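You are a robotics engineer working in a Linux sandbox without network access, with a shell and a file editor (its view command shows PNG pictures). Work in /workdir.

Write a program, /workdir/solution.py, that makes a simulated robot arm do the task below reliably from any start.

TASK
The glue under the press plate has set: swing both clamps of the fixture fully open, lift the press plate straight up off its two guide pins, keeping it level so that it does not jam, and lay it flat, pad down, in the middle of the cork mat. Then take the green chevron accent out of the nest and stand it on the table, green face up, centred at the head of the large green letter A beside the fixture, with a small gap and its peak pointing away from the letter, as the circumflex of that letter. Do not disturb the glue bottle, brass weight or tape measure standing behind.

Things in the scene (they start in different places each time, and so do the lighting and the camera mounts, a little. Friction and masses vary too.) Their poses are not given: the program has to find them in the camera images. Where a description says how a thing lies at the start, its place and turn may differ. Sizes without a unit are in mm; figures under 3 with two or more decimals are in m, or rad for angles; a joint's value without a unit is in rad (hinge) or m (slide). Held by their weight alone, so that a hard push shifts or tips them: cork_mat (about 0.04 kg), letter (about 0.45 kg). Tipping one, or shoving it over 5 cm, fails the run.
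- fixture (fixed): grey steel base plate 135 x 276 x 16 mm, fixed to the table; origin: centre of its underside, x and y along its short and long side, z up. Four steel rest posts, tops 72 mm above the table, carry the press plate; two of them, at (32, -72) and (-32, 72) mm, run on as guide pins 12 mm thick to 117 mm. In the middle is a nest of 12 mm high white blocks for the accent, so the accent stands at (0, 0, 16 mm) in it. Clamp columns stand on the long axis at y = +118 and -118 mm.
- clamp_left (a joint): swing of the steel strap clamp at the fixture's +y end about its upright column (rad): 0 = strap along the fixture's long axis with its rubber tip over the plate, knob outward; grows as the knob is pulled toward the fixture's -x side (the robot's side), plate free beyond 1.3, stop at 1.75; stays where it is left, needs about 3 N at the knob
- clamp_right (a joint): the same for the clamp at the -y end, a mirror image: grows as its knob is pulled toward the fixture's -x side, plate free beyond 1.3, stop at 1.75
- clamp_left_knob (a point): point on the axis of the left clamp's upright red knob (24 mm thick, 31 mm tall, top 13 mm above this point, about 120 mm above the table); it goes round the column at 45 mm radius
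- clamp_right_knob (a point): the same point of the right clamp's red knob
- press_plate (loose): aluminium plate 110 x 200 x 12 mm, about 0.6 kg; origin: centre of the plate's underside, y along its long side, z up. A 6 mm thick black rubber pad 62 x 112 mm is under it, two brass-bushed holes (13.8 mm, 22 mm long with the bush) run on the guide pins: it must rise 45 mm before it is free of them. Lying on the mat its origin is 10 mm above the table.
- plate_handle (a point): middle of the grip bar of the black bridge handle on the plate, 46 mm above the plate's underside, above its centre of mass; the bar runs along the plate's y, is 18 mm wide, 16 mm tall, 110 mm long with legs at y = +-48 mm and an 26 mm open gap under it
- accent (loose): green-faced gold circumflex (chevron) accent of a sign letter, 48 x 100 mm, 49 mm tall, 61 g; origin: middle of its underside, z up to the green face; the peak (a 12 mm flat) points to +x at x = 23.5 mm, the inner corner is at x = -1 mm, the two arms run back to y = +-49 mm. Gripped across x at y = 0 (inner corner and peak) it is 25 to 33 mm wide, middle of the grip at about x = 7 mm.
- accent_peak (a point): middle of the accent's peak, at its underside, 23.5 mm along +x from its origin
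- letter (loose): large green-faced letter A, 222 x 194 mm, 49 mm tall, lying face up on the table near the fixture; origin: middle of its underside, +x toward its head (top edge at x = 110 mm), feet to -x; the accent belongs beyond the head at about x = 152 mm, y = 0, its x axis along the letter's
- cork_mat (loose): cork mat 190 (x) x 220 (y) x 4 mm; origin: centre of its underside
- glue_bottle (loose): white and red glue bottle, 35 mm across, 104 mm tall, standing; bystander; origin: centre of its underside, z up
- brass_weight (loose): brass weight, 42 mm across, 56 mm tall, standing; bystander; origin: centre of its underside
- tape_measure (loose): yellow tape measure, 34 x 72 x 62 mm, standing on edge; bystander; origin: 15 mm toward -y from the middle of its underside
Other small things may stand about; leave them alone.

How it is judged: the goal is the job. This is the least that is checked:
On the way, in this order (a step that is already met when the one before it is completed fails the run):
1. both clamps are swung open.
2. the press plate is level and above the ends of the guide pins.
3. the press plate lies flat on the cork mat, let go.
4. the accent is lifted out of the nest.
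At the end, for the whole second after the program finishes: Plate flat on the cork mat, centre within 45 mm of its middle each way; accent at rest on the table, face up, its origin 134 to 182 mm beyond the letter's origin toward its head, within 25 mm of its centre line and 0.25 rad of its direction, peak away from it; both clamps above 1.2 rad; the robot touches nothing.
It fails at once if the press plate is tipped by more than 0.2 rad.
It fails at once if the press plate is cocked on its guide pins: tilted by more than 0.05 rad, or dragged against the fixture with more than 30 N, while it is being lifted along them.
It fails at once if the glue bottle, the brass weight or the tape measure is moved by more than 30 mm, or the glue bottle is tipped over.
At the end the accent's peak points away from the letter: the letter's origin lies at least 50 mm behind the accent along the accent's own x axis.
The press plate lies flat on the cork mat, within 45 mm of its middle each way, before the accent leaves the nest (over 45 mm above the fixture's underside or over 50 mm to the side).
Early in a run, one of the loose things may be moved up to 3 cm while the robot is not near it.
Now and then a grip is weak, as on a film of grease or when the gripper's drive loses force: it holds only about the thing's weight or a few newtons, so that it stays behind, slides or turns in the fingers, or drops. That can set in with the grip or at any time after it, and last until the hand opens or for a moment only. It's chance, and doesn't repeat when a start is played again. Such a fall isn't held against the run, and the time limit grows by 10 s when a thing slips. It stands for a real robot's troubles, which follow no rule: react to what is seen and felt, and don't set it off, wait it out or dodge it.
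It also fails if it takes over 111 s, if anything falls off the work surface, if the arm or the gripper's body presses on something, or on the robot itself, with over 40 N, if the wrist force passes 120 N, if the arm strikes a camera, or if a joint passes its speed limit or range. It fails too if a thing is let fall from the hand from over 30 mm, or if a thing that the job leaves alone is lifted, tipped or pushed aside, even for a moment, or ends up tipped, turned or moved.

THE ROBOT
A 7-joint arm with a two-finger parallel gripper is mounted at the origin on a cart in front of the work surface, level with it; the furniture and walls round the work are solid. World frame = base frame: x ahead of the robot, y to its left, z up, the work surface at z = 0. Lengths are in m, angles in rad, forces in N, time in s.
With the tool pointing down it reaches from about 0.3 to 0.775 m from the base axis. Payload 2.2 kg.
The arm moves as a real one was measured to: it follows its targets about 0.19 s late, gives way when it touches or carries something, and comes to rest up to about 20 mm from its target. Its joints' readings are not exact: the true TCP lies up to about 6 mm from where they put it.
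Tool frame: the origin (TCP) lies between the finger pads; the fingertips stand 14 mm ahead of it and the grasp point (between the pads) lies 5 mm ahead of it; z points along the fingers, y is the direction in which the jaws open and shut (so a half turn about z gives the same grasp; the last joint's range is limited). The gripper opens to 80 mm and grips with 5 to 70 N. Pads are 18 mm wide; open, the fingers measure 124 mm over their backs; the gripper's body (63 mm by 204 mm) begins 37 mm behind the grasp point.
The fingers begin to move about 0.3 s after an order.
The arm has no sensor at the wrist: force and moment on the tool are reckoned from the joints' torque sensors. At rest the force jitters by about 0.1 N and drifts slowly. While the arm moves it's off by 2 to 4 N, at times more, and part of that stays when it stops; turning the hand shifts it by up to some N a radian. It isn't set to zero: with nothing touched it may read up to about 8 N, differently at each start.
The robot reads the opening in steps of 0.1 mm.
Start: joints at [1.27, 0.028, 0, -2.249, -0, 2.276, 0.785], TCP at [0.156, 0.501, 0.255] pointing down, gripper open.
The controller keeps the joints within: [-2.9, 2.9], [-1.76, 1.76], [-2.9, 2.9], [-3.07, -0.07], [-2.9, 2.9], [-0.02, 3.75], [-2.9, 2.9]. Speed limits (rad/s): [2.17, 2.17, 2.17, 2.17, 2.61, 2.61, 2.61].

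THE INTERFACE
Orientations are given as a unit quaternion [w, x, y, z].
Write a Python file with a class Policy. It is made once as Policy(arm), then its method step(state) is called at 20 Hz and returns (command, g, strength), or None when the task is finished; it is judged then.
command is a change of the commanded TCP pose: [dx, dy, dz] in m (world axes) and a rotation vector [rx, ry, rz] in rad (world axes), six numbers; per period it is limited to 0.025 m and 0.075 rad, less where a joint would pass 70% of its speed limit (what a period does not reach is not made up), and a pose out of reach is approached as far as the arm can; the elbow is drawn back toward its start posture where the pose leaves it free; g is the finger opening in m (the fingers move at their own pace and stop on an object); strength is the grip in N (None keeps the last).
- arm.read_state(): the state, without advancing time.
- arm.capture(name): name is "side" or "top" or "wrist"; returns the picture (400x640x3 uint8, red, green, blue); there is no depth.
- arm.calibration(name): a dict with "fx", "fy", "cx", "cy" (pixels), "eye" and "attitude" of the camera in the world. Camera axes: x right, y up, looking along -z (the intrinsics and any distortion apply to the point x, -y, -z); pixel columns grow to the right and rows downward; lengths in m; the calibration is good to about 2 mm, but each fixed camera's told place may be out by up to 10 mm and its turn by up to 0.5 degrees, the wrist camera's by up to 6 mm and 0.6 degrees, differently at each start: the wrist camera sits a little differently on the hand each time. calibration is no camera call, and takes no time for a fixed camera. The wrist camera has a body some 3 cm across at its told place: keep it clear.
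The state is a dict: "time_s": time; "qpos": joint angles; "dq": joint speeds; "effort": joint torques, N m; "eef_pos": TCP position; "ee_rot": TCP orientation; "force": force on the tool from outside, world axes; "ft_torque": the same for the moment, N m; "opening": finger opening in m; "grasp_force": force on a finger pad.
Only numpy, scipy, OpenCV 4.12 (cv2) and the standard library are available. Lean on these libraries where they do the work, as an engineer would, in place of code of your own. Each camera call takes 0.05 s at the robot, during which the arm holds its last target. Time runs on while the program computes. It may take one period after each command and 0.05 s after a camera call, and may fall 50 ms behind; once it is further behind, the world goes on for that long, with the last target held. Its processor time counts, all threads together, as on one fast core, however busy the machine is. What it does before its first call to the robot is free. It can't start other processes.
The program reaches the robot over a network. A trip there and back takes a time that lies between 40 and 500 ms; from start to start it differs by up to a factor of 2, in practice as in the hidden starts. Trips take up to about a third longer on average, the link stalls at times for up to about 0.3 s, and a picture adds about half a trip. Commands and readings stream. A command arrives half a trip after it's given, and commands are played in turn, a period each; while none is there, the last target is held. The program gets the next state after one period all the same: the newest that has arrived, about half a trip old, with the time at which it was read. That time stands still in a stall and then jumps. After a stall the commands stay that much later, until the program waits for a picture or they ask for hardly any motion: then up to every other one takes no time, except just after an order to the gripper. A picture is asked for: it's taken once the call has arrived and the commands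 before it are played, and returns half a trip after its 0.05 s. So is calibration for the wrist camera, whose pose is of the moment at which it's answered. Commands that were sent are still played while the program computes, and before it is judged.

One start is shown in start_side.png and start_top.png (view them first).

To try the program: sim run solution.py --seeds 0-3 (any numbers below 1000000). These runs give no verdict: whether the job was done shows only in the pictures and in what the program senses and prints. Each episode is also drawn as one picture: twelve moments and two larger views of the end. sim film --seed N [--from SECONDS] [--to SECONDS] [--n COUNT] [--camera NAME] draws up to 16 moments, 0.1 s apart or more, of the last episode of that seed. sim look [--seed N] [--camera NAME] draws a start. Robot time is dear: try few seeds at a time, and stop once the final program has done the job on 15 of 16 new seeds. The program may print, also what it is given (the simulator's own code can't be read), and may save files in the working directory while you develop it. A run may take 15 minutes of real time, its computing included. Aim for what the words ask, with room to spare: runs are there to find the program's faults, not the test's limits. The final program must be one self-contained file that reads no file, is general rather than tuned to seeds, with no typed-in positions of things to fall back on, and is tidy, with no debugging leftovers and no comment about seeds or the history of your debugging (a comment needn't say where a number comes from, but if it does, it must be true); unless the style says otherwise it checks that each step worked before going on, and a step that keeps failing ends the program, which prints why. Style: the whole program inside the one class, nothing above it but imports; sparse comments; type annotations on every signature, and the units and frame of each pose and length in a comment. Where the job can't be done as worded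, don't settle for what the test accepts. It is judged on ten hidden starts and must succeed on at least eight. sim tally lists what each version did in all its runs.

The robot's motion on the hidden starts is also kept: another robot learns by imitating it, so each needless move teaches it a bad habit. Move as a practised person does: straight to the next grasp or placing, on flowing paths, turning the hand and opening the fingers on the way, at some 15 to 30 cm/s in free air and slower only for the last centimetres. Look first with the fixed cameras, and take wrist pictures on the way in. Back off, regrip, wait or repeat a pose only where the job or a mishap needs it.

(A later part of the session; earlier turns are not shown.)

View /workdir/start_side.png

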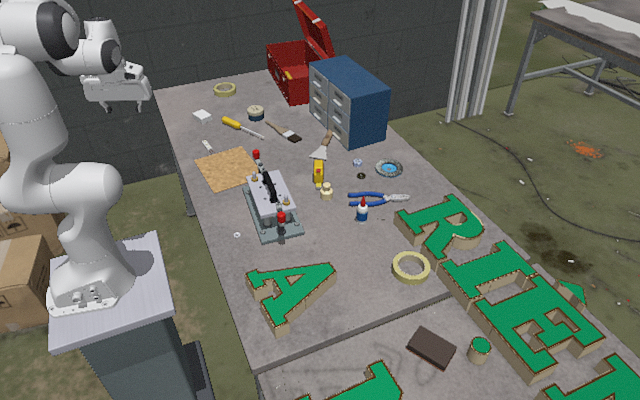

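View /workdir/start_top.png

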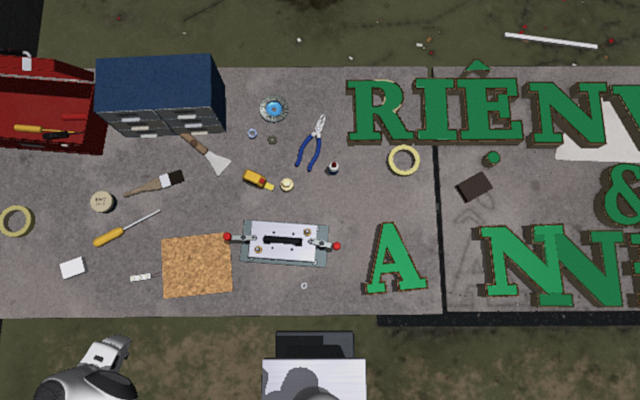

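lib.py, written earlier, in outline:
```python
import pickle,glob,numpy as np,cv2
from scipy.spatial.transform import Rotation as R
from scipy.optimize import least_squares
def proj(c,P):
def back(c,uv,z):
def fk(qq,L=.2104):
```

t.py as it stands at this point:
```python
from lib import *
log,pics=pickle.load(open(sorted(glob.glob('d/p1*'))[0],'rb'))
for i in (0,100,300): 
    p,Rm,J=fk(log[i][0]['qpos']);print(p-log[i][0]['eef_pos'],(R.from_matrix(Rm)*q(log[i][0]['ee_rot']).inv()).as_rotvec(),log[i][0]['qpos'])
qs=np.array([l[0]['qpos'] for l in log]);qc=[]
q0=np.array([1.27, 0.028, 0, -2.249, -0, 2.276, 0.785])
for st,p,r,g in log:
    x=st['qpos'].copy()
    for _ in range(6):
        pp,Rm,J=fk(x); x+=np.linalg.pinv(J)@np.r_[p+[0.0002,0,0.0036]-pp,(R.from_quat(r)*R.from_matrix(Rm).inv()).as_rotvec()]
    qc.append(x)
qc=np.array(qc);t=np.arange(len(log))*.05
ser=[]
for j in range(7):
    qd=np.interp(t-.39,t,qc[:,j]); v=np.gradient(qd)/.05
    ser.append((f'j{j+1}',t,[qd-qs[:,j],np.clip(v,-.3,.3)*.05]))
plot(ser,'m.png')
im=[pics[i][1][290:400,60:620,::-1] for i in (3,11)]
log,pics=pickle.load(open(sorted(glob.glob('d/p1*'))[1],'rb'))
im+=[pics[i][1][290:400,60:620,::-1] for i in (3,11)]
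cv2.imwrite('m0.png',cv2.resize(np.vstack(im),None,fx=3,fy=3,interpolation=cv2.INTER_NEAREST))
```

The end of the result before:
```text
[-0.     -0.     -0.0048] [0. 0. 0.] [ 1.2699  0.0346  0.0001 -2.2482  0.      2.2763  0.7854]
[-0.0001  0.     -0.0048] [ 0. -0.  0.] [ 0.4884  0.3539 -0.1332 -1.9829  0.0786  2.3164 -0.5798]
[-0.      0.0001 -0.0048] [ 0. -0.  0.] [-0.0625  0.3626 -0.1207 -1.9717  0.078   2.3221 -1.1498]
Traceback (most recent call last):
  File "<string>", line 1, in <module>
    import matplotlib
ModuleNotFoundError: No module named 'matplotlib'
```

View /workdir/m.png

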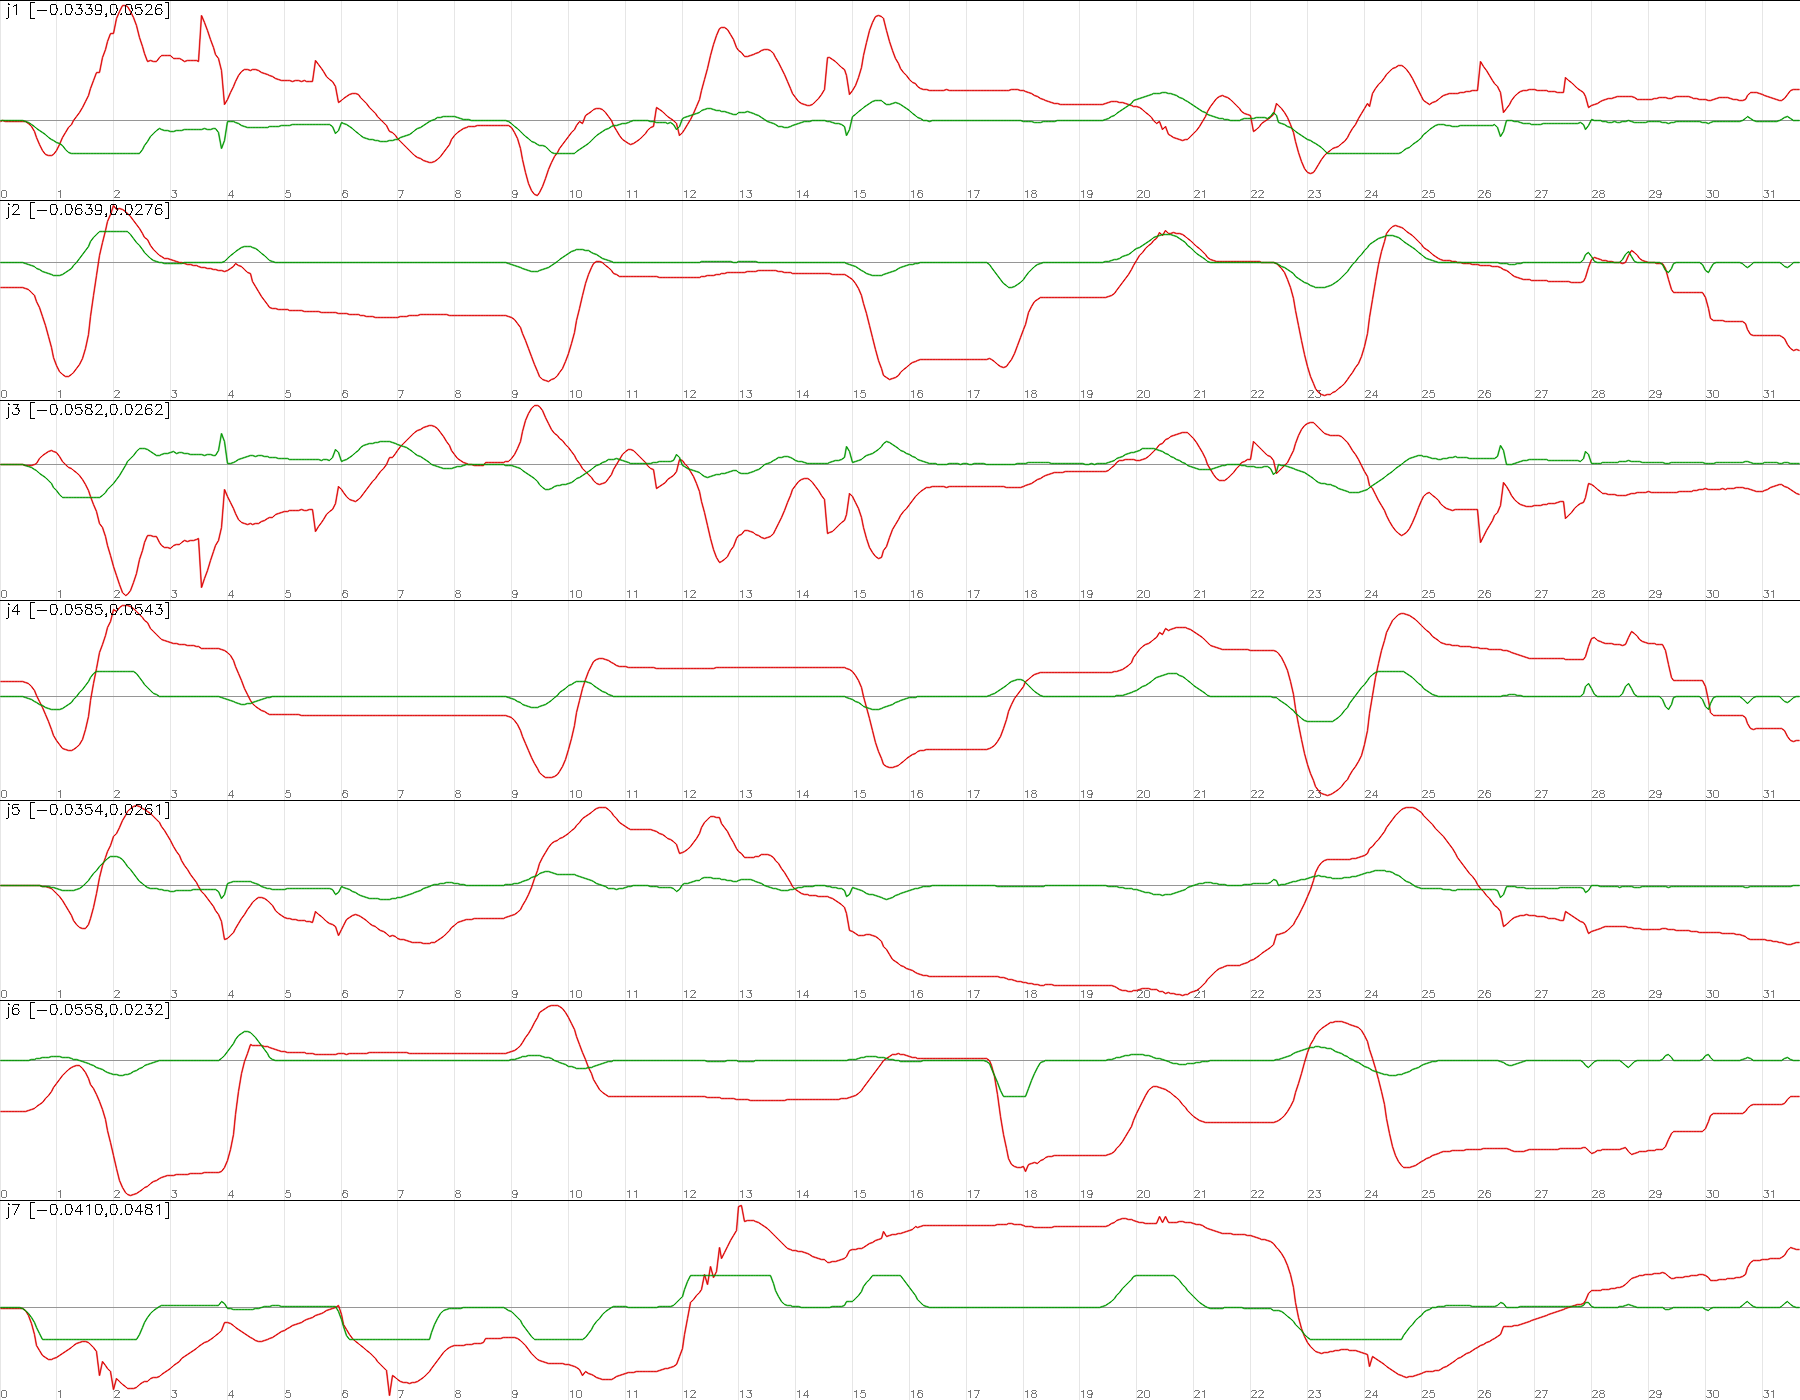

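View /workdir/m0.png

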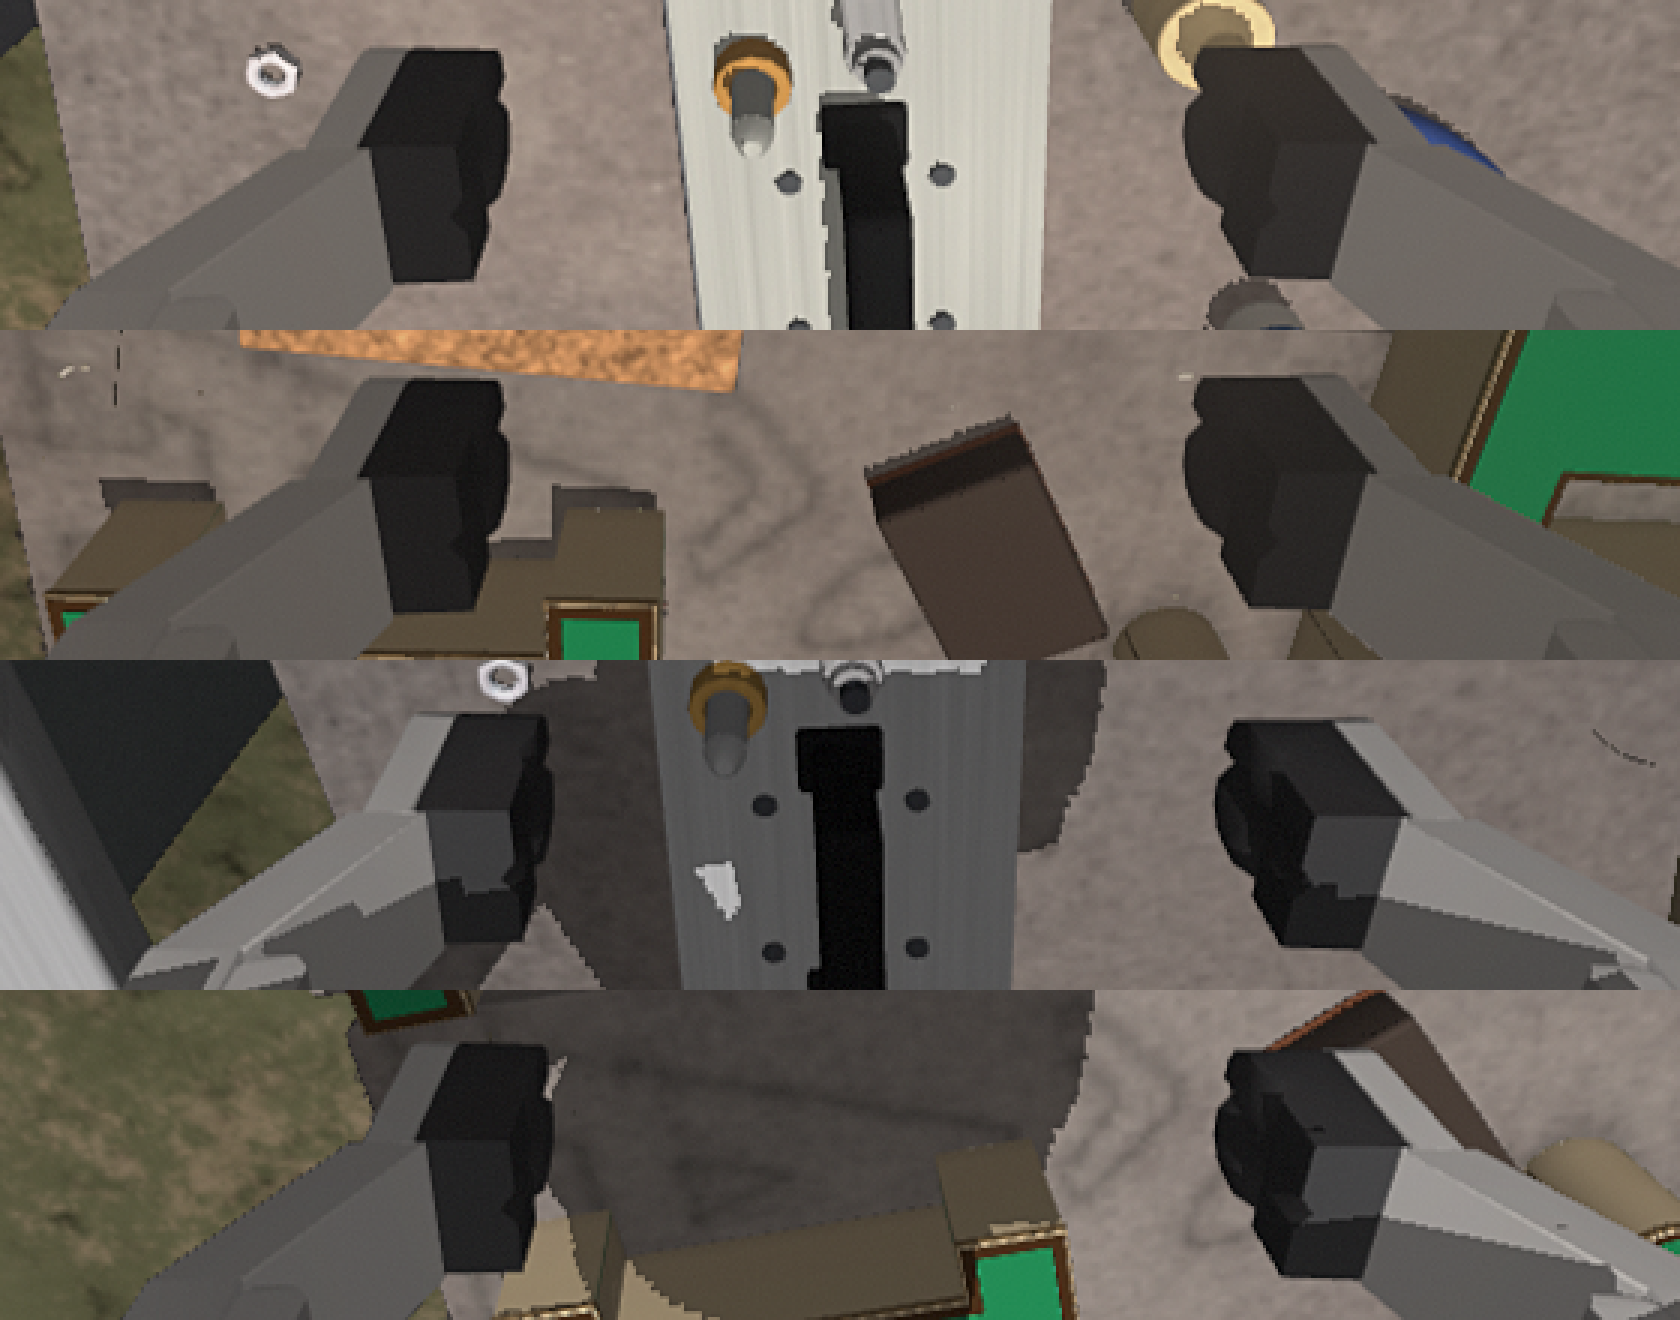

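```bash
cd /workdir; sed -i 's/L=.2104/L=.2056/' lib.py; cat > t.py <<'E'
from lib import *
q0=np.array([1.27, 0.028, 0, -2.249, -0, 2.276, 0.785])
def qcmd(log,k):
    x=q0.copy();out=[]
    p0,R0,_=fk(q0); dp=p0-log[0][0]['eef_pos']; dr=q(log[0][0]['ee_rot']).inv()*R.from_matrix(R0)
    for st,p,r,g in log:
        pp,Rm,J=fk(x); x=x+(np.eye(7)-np.linalg.pinv(J)@J)@(q0-x)*k
        for _ in range(2):
            pp,Rm,J=fk(x); x=x+np.linalg.pinv(J)@np.r_[p+dp-pp,(R.from_quat(r)*dr*R.from_matrix(Rm).inv()).as_rotvec()]
        out.append(x)
    return np.array(out)
for fi in (0,1):
  log,pics=pickle.load(open(sorted(glob.glob('d/p1*'))[fi],'rb'))
  qs=np.array([l[0]['qpos'] for l in log]);t=np.arange(len(log))*.05
  for k in (.02,.05,.1,.15,.2,.3):
    qc=qcmd(log,k); print(k,np.std(qc[:-8]-qs[8:],0))
E
python3 t.py
```

```text
0.02 [0.0949 0.0229 0.1044 0.0252 0.0404 0.0209 0.0256]
0.05 [0.1077 0.0219 0.1162 0.0251 0.0394 0.0206 0.0234]
0.1 [0.1143 0.0213 0.1223 0.025  0.0392 0.0204 0.0228]
0.15 [0.1167 0.0209 0.1246 0.0249 0.0392 0.0203 0.0226]
0.2 [0.1179 0.0208 0.1257 0.0249 0.0392 0.0203 0.0226]
0.3 [0.1191 0.0206 0.1269 0.0249 0.0393 0.0202 0.0226]
0.02 [0.18   0.0315 0.1775 0.0232 0.0629 0.0223 0.0552]
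0.05 [0.1941 0.0304 0.1901 0.0231 0.0622 0.0219 0.0547]
0.1 [0.2015 0.03   0.1968 0.0231 0.0625 0.0218 0.055 ]
0.15 [0.2042 0.0299 0.1993 0.0231 0.0627 0.0218 0.0553]
0.2 [0.2055 0.0298 0.2006 0.0231 0.0628 0.0218 0.0554]
0.3 [0.2068 0.0297 0.2018 0.023  0.0629 0.0218 0.0555]
```

```bash
cd /workdir; cat > t2.py <<'E'
from lib import *
q0=np.array([1.27, 0.028, 0, -2.249, -0, 2.276, 0.785])
def qcmd(log,k,w):
    x=q0.copy();out=[]
    p0,R0,_=fk(q0); dp=p0-log[0][0]['eef_pos']; dr=q(log[0][0]['ee_rot']).inv()*R.from_matrix(R0)
    for st,p,r,g in log:
        pp,Rm,J=fk(x); x=x+(np.eye(7)-np.linalg.pinv(J)@J)@((q0-x)*w)*k
        for _ in range(2):
            pp,Rm,J=fk(x); x=x+np.linalg.pinv(J)@np.r_[p+dp-pp,(R.from_quat(r)*dr*R.from_matrix(Rm).inv()).as_rotvec()]
        out.append(x)
    return np.array(out)
ser=[]
for fi in (0,1):
  log,pics=pickle.load(open(sorted(glob.glob('d/p1*'))[fi],'rb'))
  qs=np.array([l[0]['qpos'] for l in log]);t=np.arange(len(log))*.05
  a=qcmd(log,.05,np.ones(7));b=qcmd(log,.05,np.eye(7)[2]);c=qcmd(log,0,np.eye(7)[2])
  for j in (2,4): ser.append((str(j),t,[qs[:,j],a[:,j],b[:,j],c[:,j]]))
plot(ser,'m.png',H=300)
E
python3 t2.py
```

View /workdir/m.png

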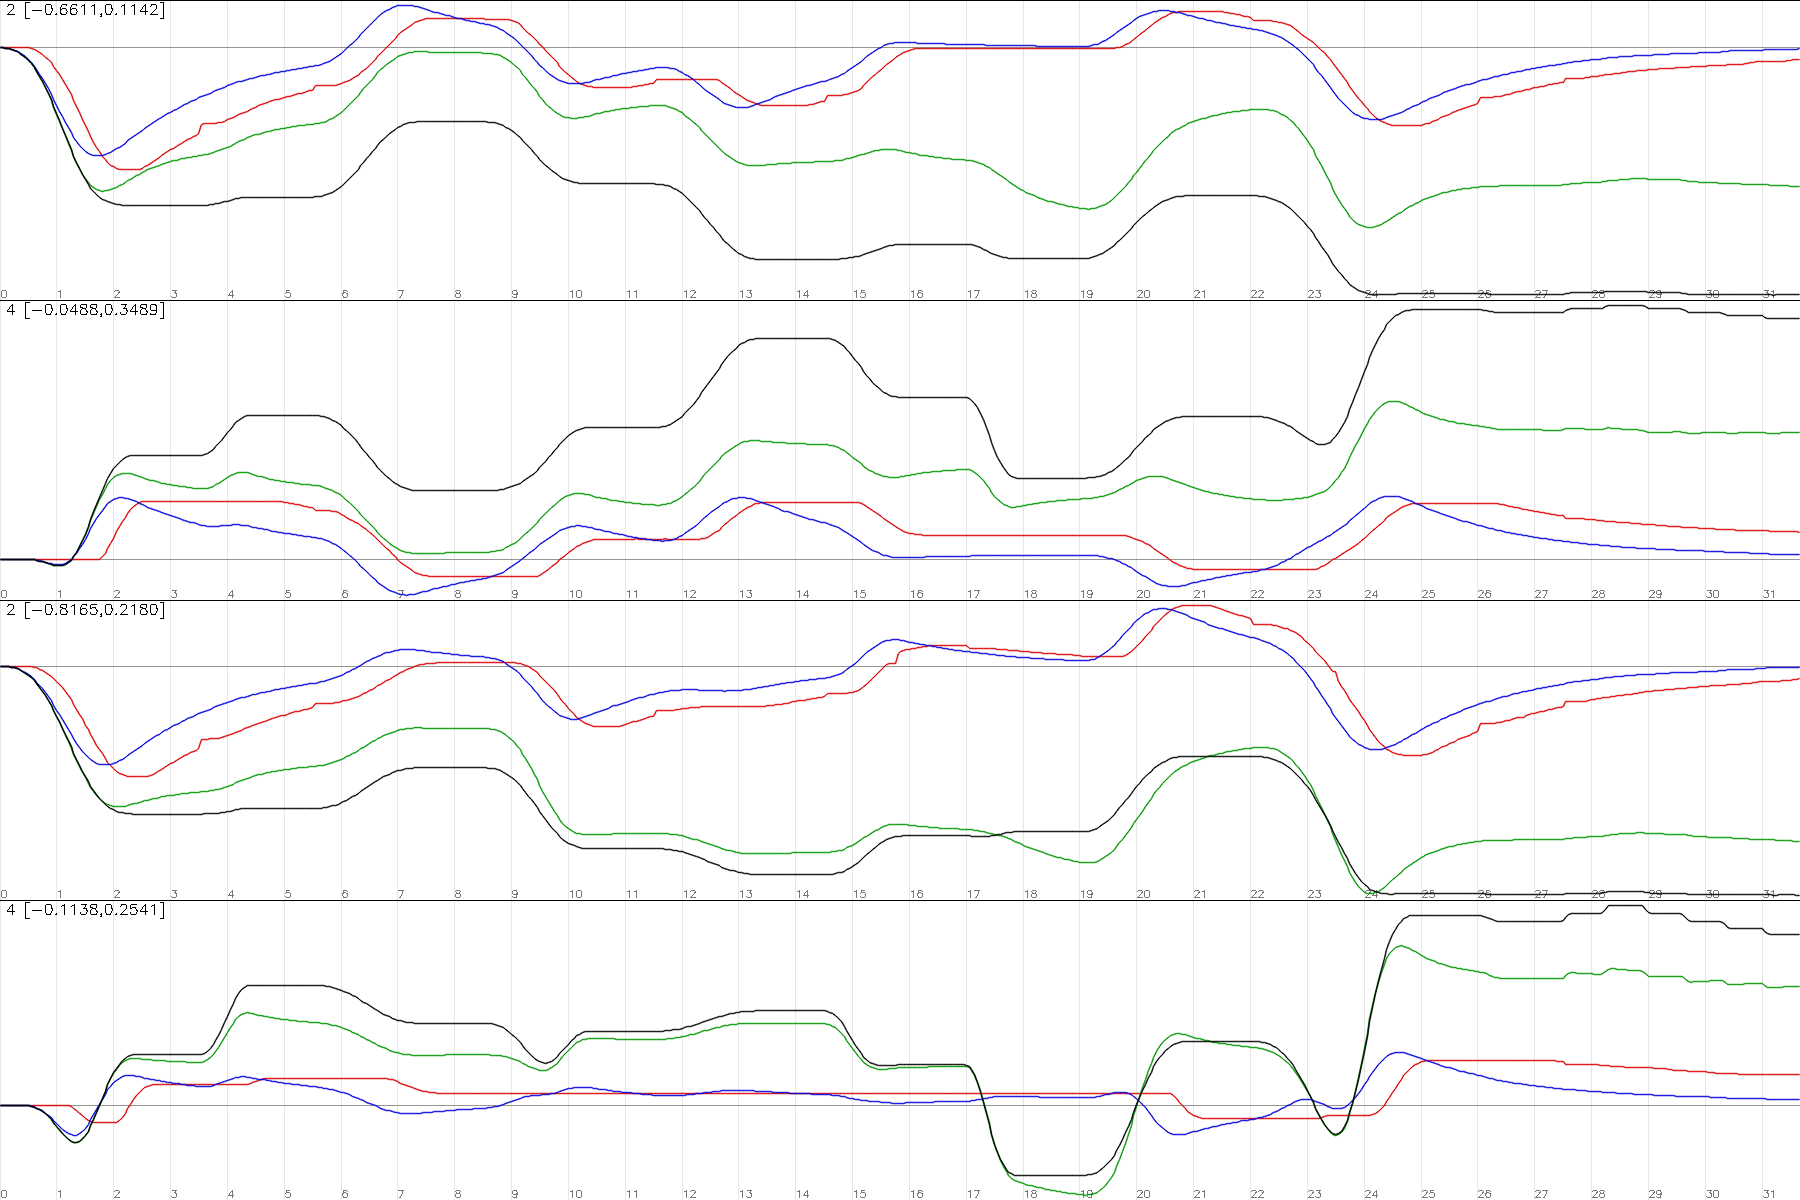

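```bash
cd /workdir; cat > t3.py <<'E'
exec(open('t2.py').read().split('ser=[]')[0])
Kq=np.diag([40,30,50,25,35,25,10.]);Dq=np.diag([4,6,5,5,3,2,1.]);Kx=np.diag([750,750,750,15,15,15.]);Dx=np.diag([37,37,37,2,2,2.])
log,pics=pickle.load(open(sorted(glob.glob('d/p1*'))[0],'rb'))
qs=np.array([l[0]['qpos'] for l in log]);dq=np.array([l[0]['dq'] for l in log]);t=np.arange(len(log))*.05
qc=qcmd(log,.05,np.eye(7)[2])
for kx in (750,400):
  Kx=np.diag([kx,kx,kx,15,15,15.])
  for d in (3,4,5,6):
    tau=[]
    for i in range(len(log)):
        J=fk(qs[i],.107)[2]; tau.append((Kq+J.T@Kx@J)@(qc[max(i-d,0)]-qs[i])-(Dq+J.T@Dx@J)@dq[i])
    tau=np.array(tau);res=[]
    for j in range(7):
        m=abs(dq[:,j])>.02;A=np.c_[np.sign(dq[m,j]),dq[m,j],np.ones(m.sum()),np.gradient(dq[:,j])[m]/.05]
        c=np.linalg.lstsq(A,tau[m,j],rcond=None)[0];res.append(np.r_[c,np.std(A@c-tau[m,j])])
    print(kx,d);print(np.array(res).T)
    if d==5 and kx==400: plot([(f'j{j+1}',t,[tau[:,j],np.clip(dq[:,j],-.1,.1)*5]) for j in range(7)],'m.png')
E
python3 t3.py
```

View /workdir/m.png

```text
750 3
[[-0.5074  2.2612  1.184   2.0412  0.6656  0.2888  0.2461]
 [68.4629 15.596  94.7616  8.4187  4.2463 -1.1177  3.0006]
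 [-0.1271 -4.2846 -2.7692  1.7713 -0.6373  0.2707  0.193 ]
 [14.3218  5.0097  1.2287  2.7357  0.2965 -0.3602  0.5026]
 [ 3.5504  3.2792  5.1565  1.909   1.1021  0.4478  0.4669]]
750 4
[[ 0.1401  1.9794  1.0776  1.9648  0.6882  0.3108  0.3474]
 [49.4816 13.1654 68.9239  5.9705  2.3644 -0.9285  1.9249]
 [-0.266  -4.1659 -1.8588  1.6896 -0.5353  0.2542  0.1427]
 [10.0277  3.8986  0.3127  1.8     0.2298 -0.2911  0.2935]
 [ 2.4253  2.4913  3.8001  1.5173  0.7562  0.363   0.2819]]
750 5
[[ 0.8426  1.7464  1.0017  1.8371  0.7119  0.3432  0.4648]
 [29.6774  9.944  42.7946  3.3769  0.462  -0.7333  0.7974]
 [-0.4336 -4.0226 -0.9708  1.6296 -0.435   0.2384  0.0884]
 [ 6.2774  2.873   0.2266  0.9319  0.2078 -0.2243  0.1238]
 [ 1.3687  1.6834  2.4621  1.0658  0.4106  0.2789  0.1038]]
750 6
[[ 1.5857  1.5614  0.935   1.6503  0.7349  0.3879  0.5945]
 [ 9.1855  5.9963 16.7063  0.7162 -1.4069 -0.5471 -0.3701]
 [-0.625  -3.8609 -0.1007  1.5854 -0.3367  0.2229  0.0311]
 [ 3.1376  1.9938  0.9812  0.1577  0.2337 -0.163  -0.0029]
 [ 0.5214  0.8908  1.2186  0.5864  0.1347  0.2009  0.095 ]]
400 3
[[ 0.3587  1.5958  1.3532  1.1886  1.0573  0.6141  0.2461]
 [28.6154  6.5629 40.2185  4.9698  3.6221  1.3839  3.0006]
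 [-0.5673 -2.4625 -0.5858  0.914  -0.5219  0.0908  0.193 ]
 [ 7.0393  3.3198  2.9362  1.7764  0.8278  0.0829  0.5026]
 [ 1.7354  1.2992  1.7791  0.7157  0.8199  0.1285  0.4669]]
400 4
[[ 0.766   1.4392  1.2717  1.1459  0.9986  0.6271  0.3474]
 [17.5269  4.8357 25.4107  3.2216  1.9621  1.1277  1.9249]
 [-0.6286 -2.4128 -0.1163  0.863  -0.4429  0.0855  0.1427]
 [ 4.6389  2.5956  2.2454  1.1436  0.6311  0.039   0.2935]
 [ 1.0703  0.882   1.1445  0.5098  0.5288  0.0906  0.2819]]
400 5
[[ 1.2041  1.3082  1.2055  1.0732  0.9413  0.6461  0.4648]
 [ 5.9814  2.6252 10.4108  1.3495  0.2222  0.7924  0.7974]
 [-0.7048 -2.3466  0.3422  0.8269 -0.3662  0.0793  0.0884]
 [ 2.5503  1.9264  2.0394  0.5581  0.4898 -0.0042  0.1238]
 [ 0.5478  0.5045  0.6891  0.315   0.2441  0.0655  0.1038]]
400 6
[[ 1.6644  1.2014  1.1421  0.965   0.8841  0.6712  0.5945]
 [-5.9421 -0.0226 -4.5847 -0.5931 -1.5454  0.3791 -0.3701]
 [-0.7931 -2.268   0.7924  0.8017 -0.292   0.072   0.0311]
 [ 0.8111  1.3489  2.3264  0.0363  0.4089 -0.0427 -0.0029]
 [ 0.618   0.3838  0.8081  0.2901  0.1426  0.073   0.095 ]]
```

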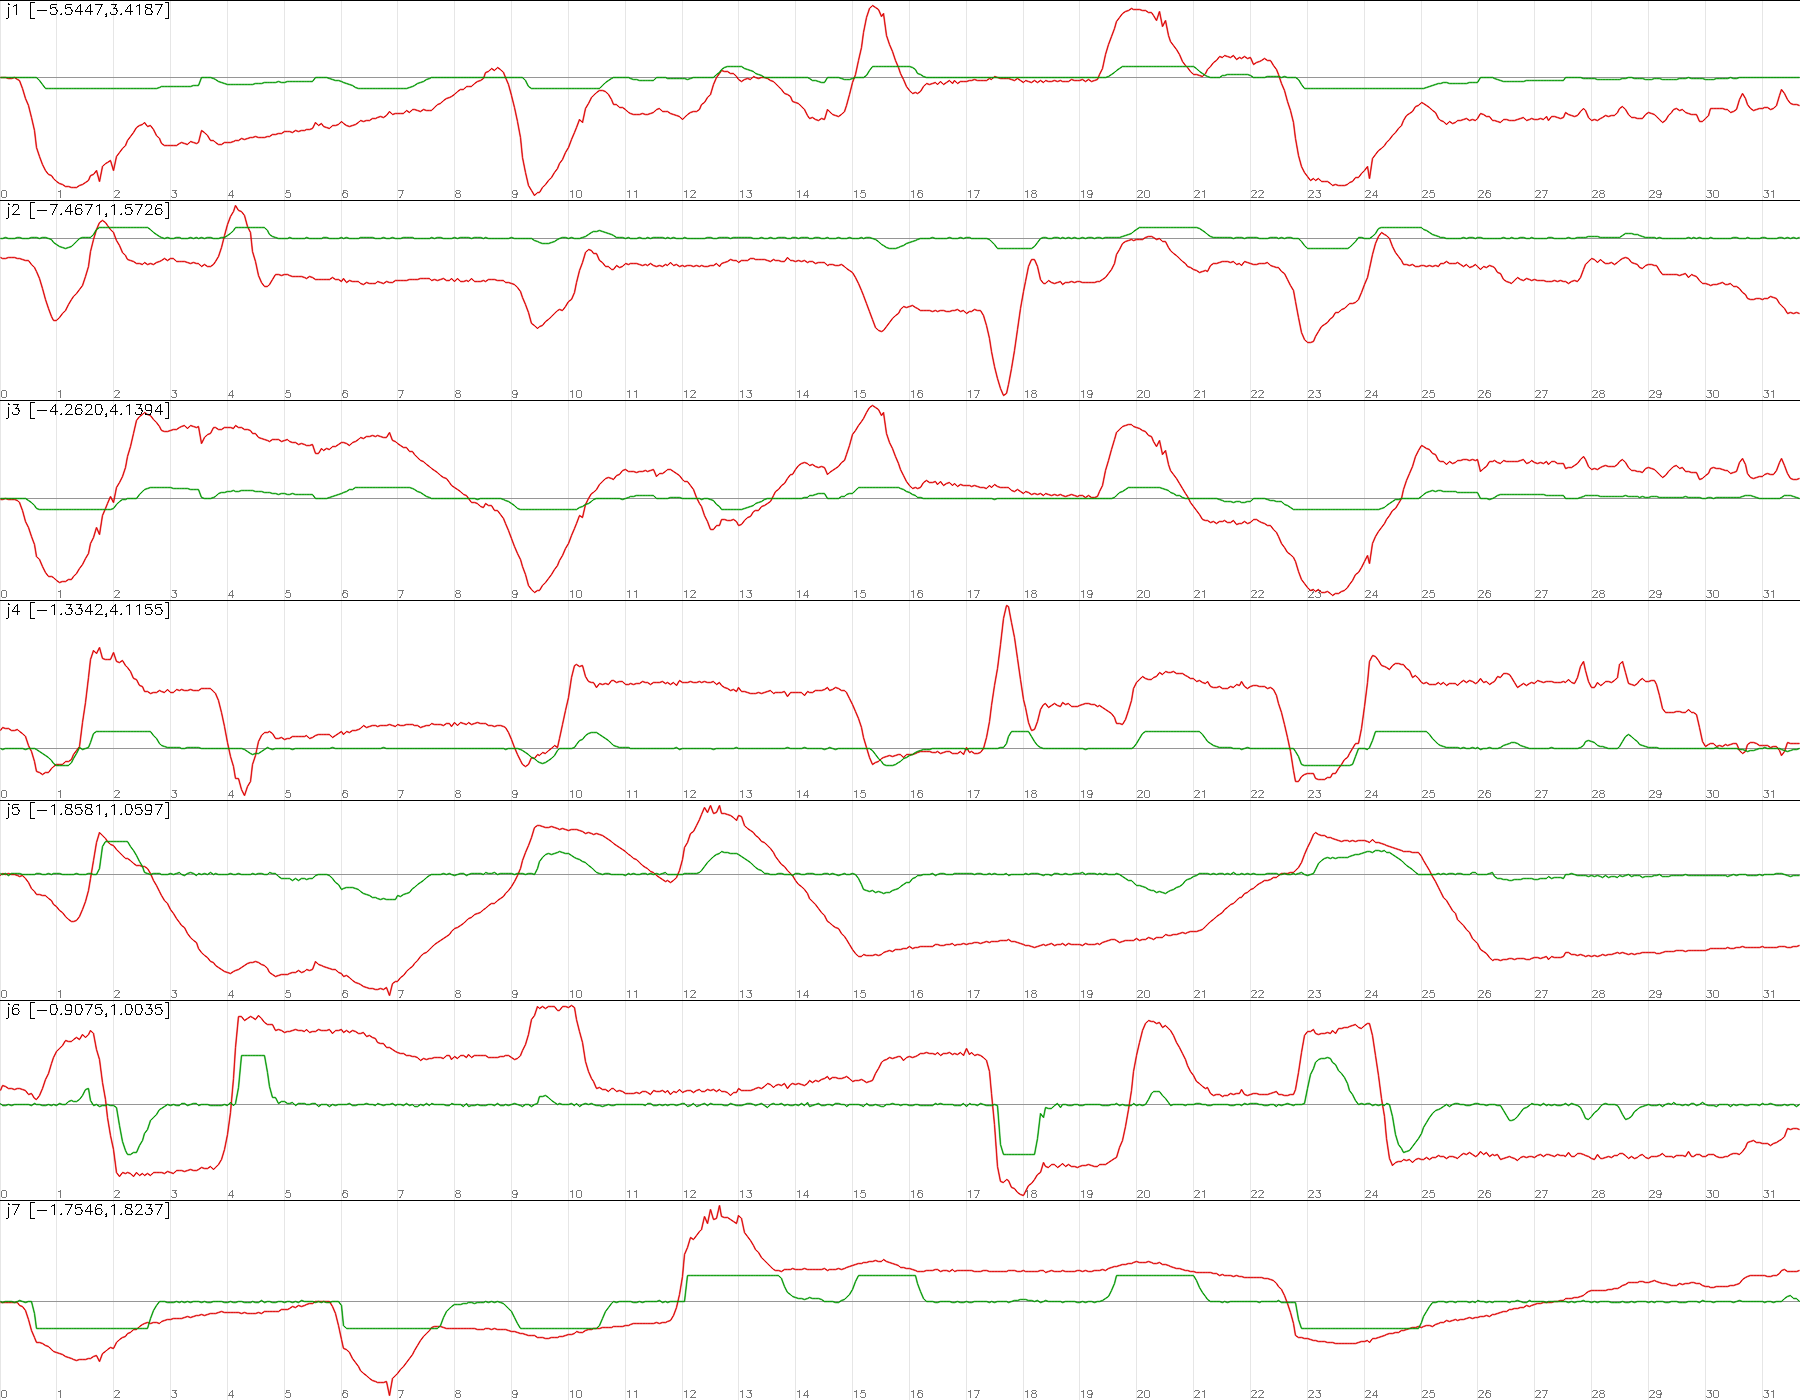

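```bash
cd /workdir; cat > t4.py <<'E'
from lib import *
def blobs(m,amin):
    cs,_=cv2.findContours(m.astype(np.uint8),cv2.RETR_EXTERNAL,cv2.CHAIN_APPROX_NONE);o=[]
    for c in cs:
        h=cv2.convexHull(c);M=cv2.moments(h);x,y,w,hh=cv2.boundingRect(h)
        if M['m00']>amin and x>0 and y>0 and x+w<640 and y+hh<400:o.append((M['m10']/M['m00'],M['m01']/M['m00'],M['m00']))
    return np.array(o).reshape(-1,3)
for fi,(o,y) in enumerate([([0.585,0.0517],1.6896),([0.4967,-0.0044],1.4364)]):
    log,pics=pickle.load(open(sorted(glob.glob('d/p1*'))[fi],'rb'))
    Rz=R.from_euler('z',y-np.pi/2)
    P=Rz.apply([[0,.163,.12],[0,-.163,.12],[-.032,.072,.089],[.032,-.072,.089]])+[*o,0]
    obs=[];vis=[]
    for k,(n,im,c,a,b,d) in enumerate(pics):
        if n!='wrist':continue
        h=cv2.cvtColor(im,cv2.COLOR_RGB2HSV)
        red=((h[...,0]<6)|(h[...,0]>172))&(h[...,1]>140)&(h[...,2]>40); br=(h[...,0]>=10)&(h[...,0]<28)&(h[...,1]>120)&(h[...,2]>40)
        v=im[:,:,::-1].copy();v[red]=(255,0,255);v[br]=(255,255,0);vis.append(v)
        for j in range(4):
            B=blobs(red if j<2 else br,200);u=proj(c,P[j])[0]
            if len(B):
                i=np.argmin(np.linalg.norm(B[:,:2]-u,axis=1))
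                if np.linalg.norm(B[i,:2]-u)<45:obs.append((k,j,B[i],c,d))
    cv2.imwrite(f'm{fi}.png',np.vstack([np.hstack(vis[i:i+3]) for i in (1,4)]))
    def res(x):
        r=[]
        for k,j,u,c,d in obs:
            Rt=q(d['ee_rot']);cc=dict(c,eye=c['eye']+Rt.apply(x[:3]),attitude=(Rt*R.from_rotvec(x[3:6])*Rt.inv()*q(c['attitude'])).as_quat(scalar_first=True))
            r.append(proj(cc,x[6:].reshape(4,3)[j])[0]-u[:2])
        return np.r_[np.ravel(r),x[3:6]*100]
    s=least_squares(res,np.r_[np.zeros(6),P.ravel()],loss='soft_l1')
    X=s.x[6:].reshape(4,3);print(s.x[:6]);print(X,np.linalg.norm(X[2]-X[3]),np.linalg.norm(X[0]-X[1]));print(len(obs),s.fun.round(1))
E
python3 t4.py
```

View /workdir/m1.png

```text
[-0.0001  0.0061 -0.0017 -0.0022  0.0308  0.0399]
[[ 0.577   0.2003  0.1251]
 [ 0.6141 -0.1235  0.1258]
 [ 0.5608  0.1057  0.0906]
 [ 0.6441 -0.0311  0.0903]] 0.1601079217519214 0.3258888593905867
14 [-0.2  0.3 -0.2  0.9  0.4 -0.2 -0.1 -0.1  0.1 -0.3 -0.1  0.3 -0.2  0.   0.5  0.4 -0.5  0.4  0.9  0.3 -0.2 -1.3  0.3 -1.9 -0.4 -0.  -0.2 -0.4 -0.2  3.1  4. ]
[ 0.0028  0.0011 -0.0303 -0.0003  0.023   0.0358]
[[ 0.5147  0.1536  0.1537]
 [ 0.4712 -0.1706  0.1548]
 [ 0.4764  0.0645  0.1172]
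 [ 0.5222 -0.0867  0.12  ]] 0.15806064439635067 0.3270958870841159
16 [-0.3 -1.5 -0.1 -0.1  0.8  0.4  0.6  0.7 -0.1 -0.1  0.1 -0.8 -0.1  0.   0.2  1.3 -0.2 -0.2 -0.5  0.3  0.8  0.6 -0.2  0.1  0.6  0.4 -1.1 -2.2 -0.1 -2.3 -0.6  0.3 -0.   2.3  3.6]
```

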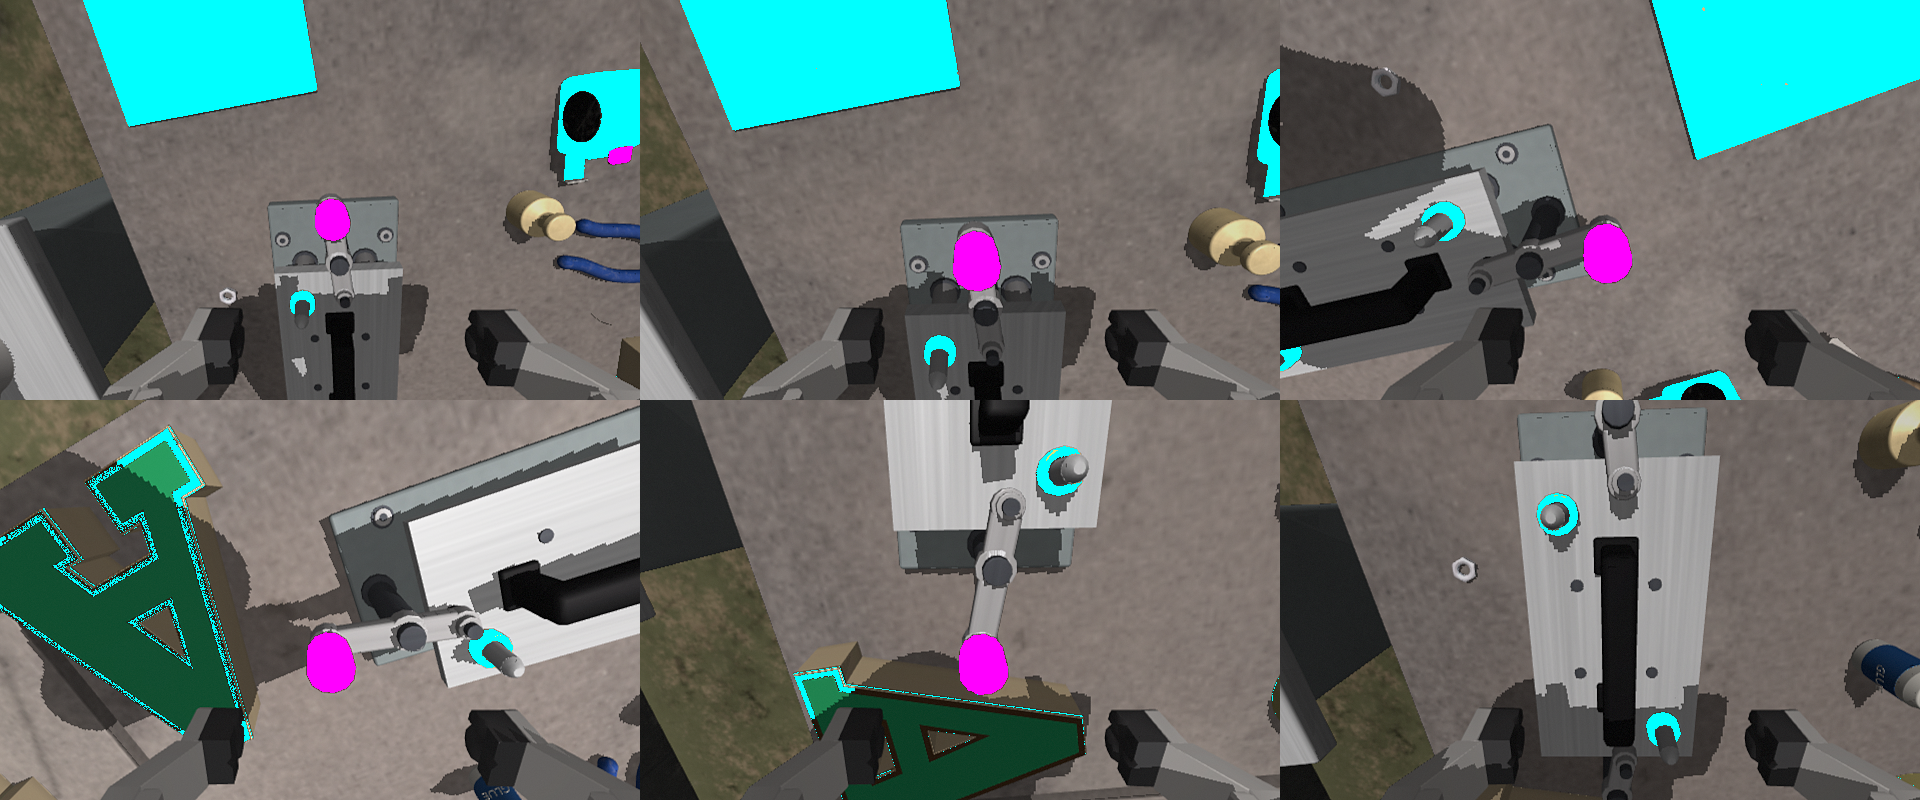

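```bash
cd /workdir; cat > t5.py <<'E'
from lib import *
sift=cv2.SIFT_create(contrastThreshold=.008)
for fi in (0,1):
    log,pics=pickle.load(open(sorted(glob.glob('d/p1*'))[fi],'rb'))
    W=[p for p in pics if p[0]=='wrist'][1:-1]
    F=[sift.detectAndCompute(cv2.cvtColor(p[1],cv2.COLOR_RGB2GRAY),None) for p in W];M=[]
    for i in range(len(W)):
        for j in range(i):
            m=[a for a,b in cv2.BFMatcher().knnMatch(F[i][1],F[j][1],k=2) if a.distance<.75*b.distance]
            if len(m)<15:continue
            u=np.array([F[i][0][a.queryIdx].pt for a in m]);v=np.array([F[j][0][a.trainIdx].pt for a in m])
            k=np.linalg.norm(back(W[i][2],u,0)-back(W[j][2],v,0),axis=1)<.03
            if k.sum()<15:continue
            u,v=u[k],v[k];H,k=cv2.findHomography(u,v,cv2.RANSAC,.8);k=k.ravel()>0
            if k.sum()>=15:M.append((i,j,u[k][:60],v[k][:60]))
    print([(i,j,len(u)) for i,j,u,v in M])
    def cam(i,x):
        c,d=W[i][2],W[i][5];Rt=q(d['ee_rot'])
        return dict(c,eye=c['eye']+Rt.apply(x[:3]),attitude=(Rt*R.from_rotvec(x[3:6])*Rt.inv()*q(c['attitude'])).as_quat(scalar_first=True),fx=c['fx']*(1+x[6]),fy=c['fy']*(1+x[6]))
    def und(u,x):
        p=(u-[311.3,201.9])/322;return [311.3,201.9]+322*p*(1+x[7]*(p**2).sum(1))[:,None]
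    def res(y,n):
        x=np.r_[y,np.zeros(8-n)]
        return np.concatenate([(back(cam(i,x),und(u,x),0)-back(cam(j,x),und(v,x),0))[:,:2].ravel()*1000 for i,j,u,v in M])
    for n in (3,6,8):
        s=least_squares(res,np.zeros(n),args=(n,),loss='soft_l1',f_scale=.5);print(s.x,np.std(s.fun),np.median(abs(s.fun)))
    x=s.x
    for i,j,u,v in M: print(i,j,(back(cam(i,x),und(u,x),0)-back(cam(j,x),und(v,x),0)).mean(0)[:2]*1000)
E
python3 t5.py
```

```text
[(1, 0, 60), (2, 0, 60), (2, 1, 60), (4, 3, 60), (5, 0, 60), (5, 1, 60), (5, 2, 41), (5, 4, 60), (6, 0, 60), (6, 1, 60), (6, 2, 60), (6, 3, 60), (6, 4, 60), (6, 5, 60), (7, 0, 60), (7, 1, 60), (7, 2, 60), (7, 5, 60), (7, 6, 60), (8, 3, 60), (8, 4, 60), (8, 5, 24), (8, 6, 60)]
[0.0053 0.0032 0.0068] 5.2837288528889435 4.018397920615577
[-0.0011  0.0087  0.0017  0.0004  0.0202  0.0482] 1.9890822850114003 0.8746345614851769
[-0.0025  0.0083  0.0045 -0.001   0.0213  0.0483 -0.0043  0.0089] 1.9620310730191424 0.8668131721051159
1 0 [ 0.0634 -0.6174]
2 0 [-0.0656 -1.7469]
2 1 [-0.1198 -0.9585]
4 3 [-0.1774 -0.6176]
5 0 [ 0.0822 -1.8846]
5 1 [-0.1765 -1.2511]
5 2 [1.2598 1.4701]
5 4 [ 0.3036 -1.1966]
6 0 [ 0.2003 -3.2498]
6 1 [-0.041  -2.6116]
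6 2 [ 1.1316 -1.2553]
6 3 [-1.4379 -7.3027]
6 4 [-0.7502 -3.1028]
6 5 [-0.3634 -1.4672]
7 0 [0.7191 0.0491]
7 1 [0.5469 0.6204]
7 2 [ 0.2933 -2.1908]
7 5 [-0.224   1.2084]
7 6 [0.0915 3.0886]
8 3 [-0.6924  2.9992]
8 4 [-0.5004  0.9803]
8 5 [-0.9596  2.0654]
8 6 [0.531  4.5478]
[(1, 0, 60), (2, 0, 60), (2, 1, 60), (3, 2, 30), (4, 0, 31), (4, 2, 16), (4, 3, 60), (5, 0, 60), (5, 1, 60), (5, 2, 60), (5, 3, 35), (5, 4, 60), (6, 0, 60), (6, 1, 60), (6, 2, 60), (6, 3, 60), (6, 4, 60), (6, 5, 60), (7, 0, 60), (7, 1, 60), (7, 2, 60), (7, 5, 16), (7, 6, 51), (8, 3, 60), (8, 4, 60), (8, 5, 24), (8, 6, 60)]
[ 0.007  -0.0043  0.0031] 6.110949988492384 4.162196694173875
[0.0008 0.0023 0.0007 0.0077 0.021  0.0434] 1.994352319468032 1.047605921845121
[-0.0025  0.0024  0.0035  0.0076  0.029   0.0413 -0.0245 -0.0179] 1.8474226212550178 0.8865500619995026
1 0 [-0.633 -0.439]
2 0 [-0.5061 -1.5376]
2 1 [-0.5068 -2.0299]
3 2 [-4.7444 -2.339 ]
4 0 [0.2738 0.255 ]
4 2 [-0.6277  0.2085]
4 3 [-0.5617 -0.1331]
5 0 [-0.0655 -2.4893]
5 1 [-0.2485 -3.2351]
5 2 [ 0.6144 -0.0125]
5 3 [2.3349 1.0557]
5 4 [0.3948 1.0395]
6 0 [-0.0926 -2.9617]
6 1 [-0.2787 -3.5165]
6 2 [ 0.9124 -1.0243]
6 3 [-1.5206 -2.0432]
6 4 [-1.1367 -0.5108]
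6 5 [-0.4098 -0.3051]
7 0 [ 0.1889 -0.3346]
7 1 [0.493  0.9091]
7 2 [ 0.0121 -3.1582]
7 5 [ 0.5585 -1.1386]
7 6 [0.0833 0.6333]
8 3 [-1.6441  1.3134]
8 4 [-0.8578  1.2148]
8 5 [-0.9497 -1.6053]
8 6 [0.0357 4.4094]
```

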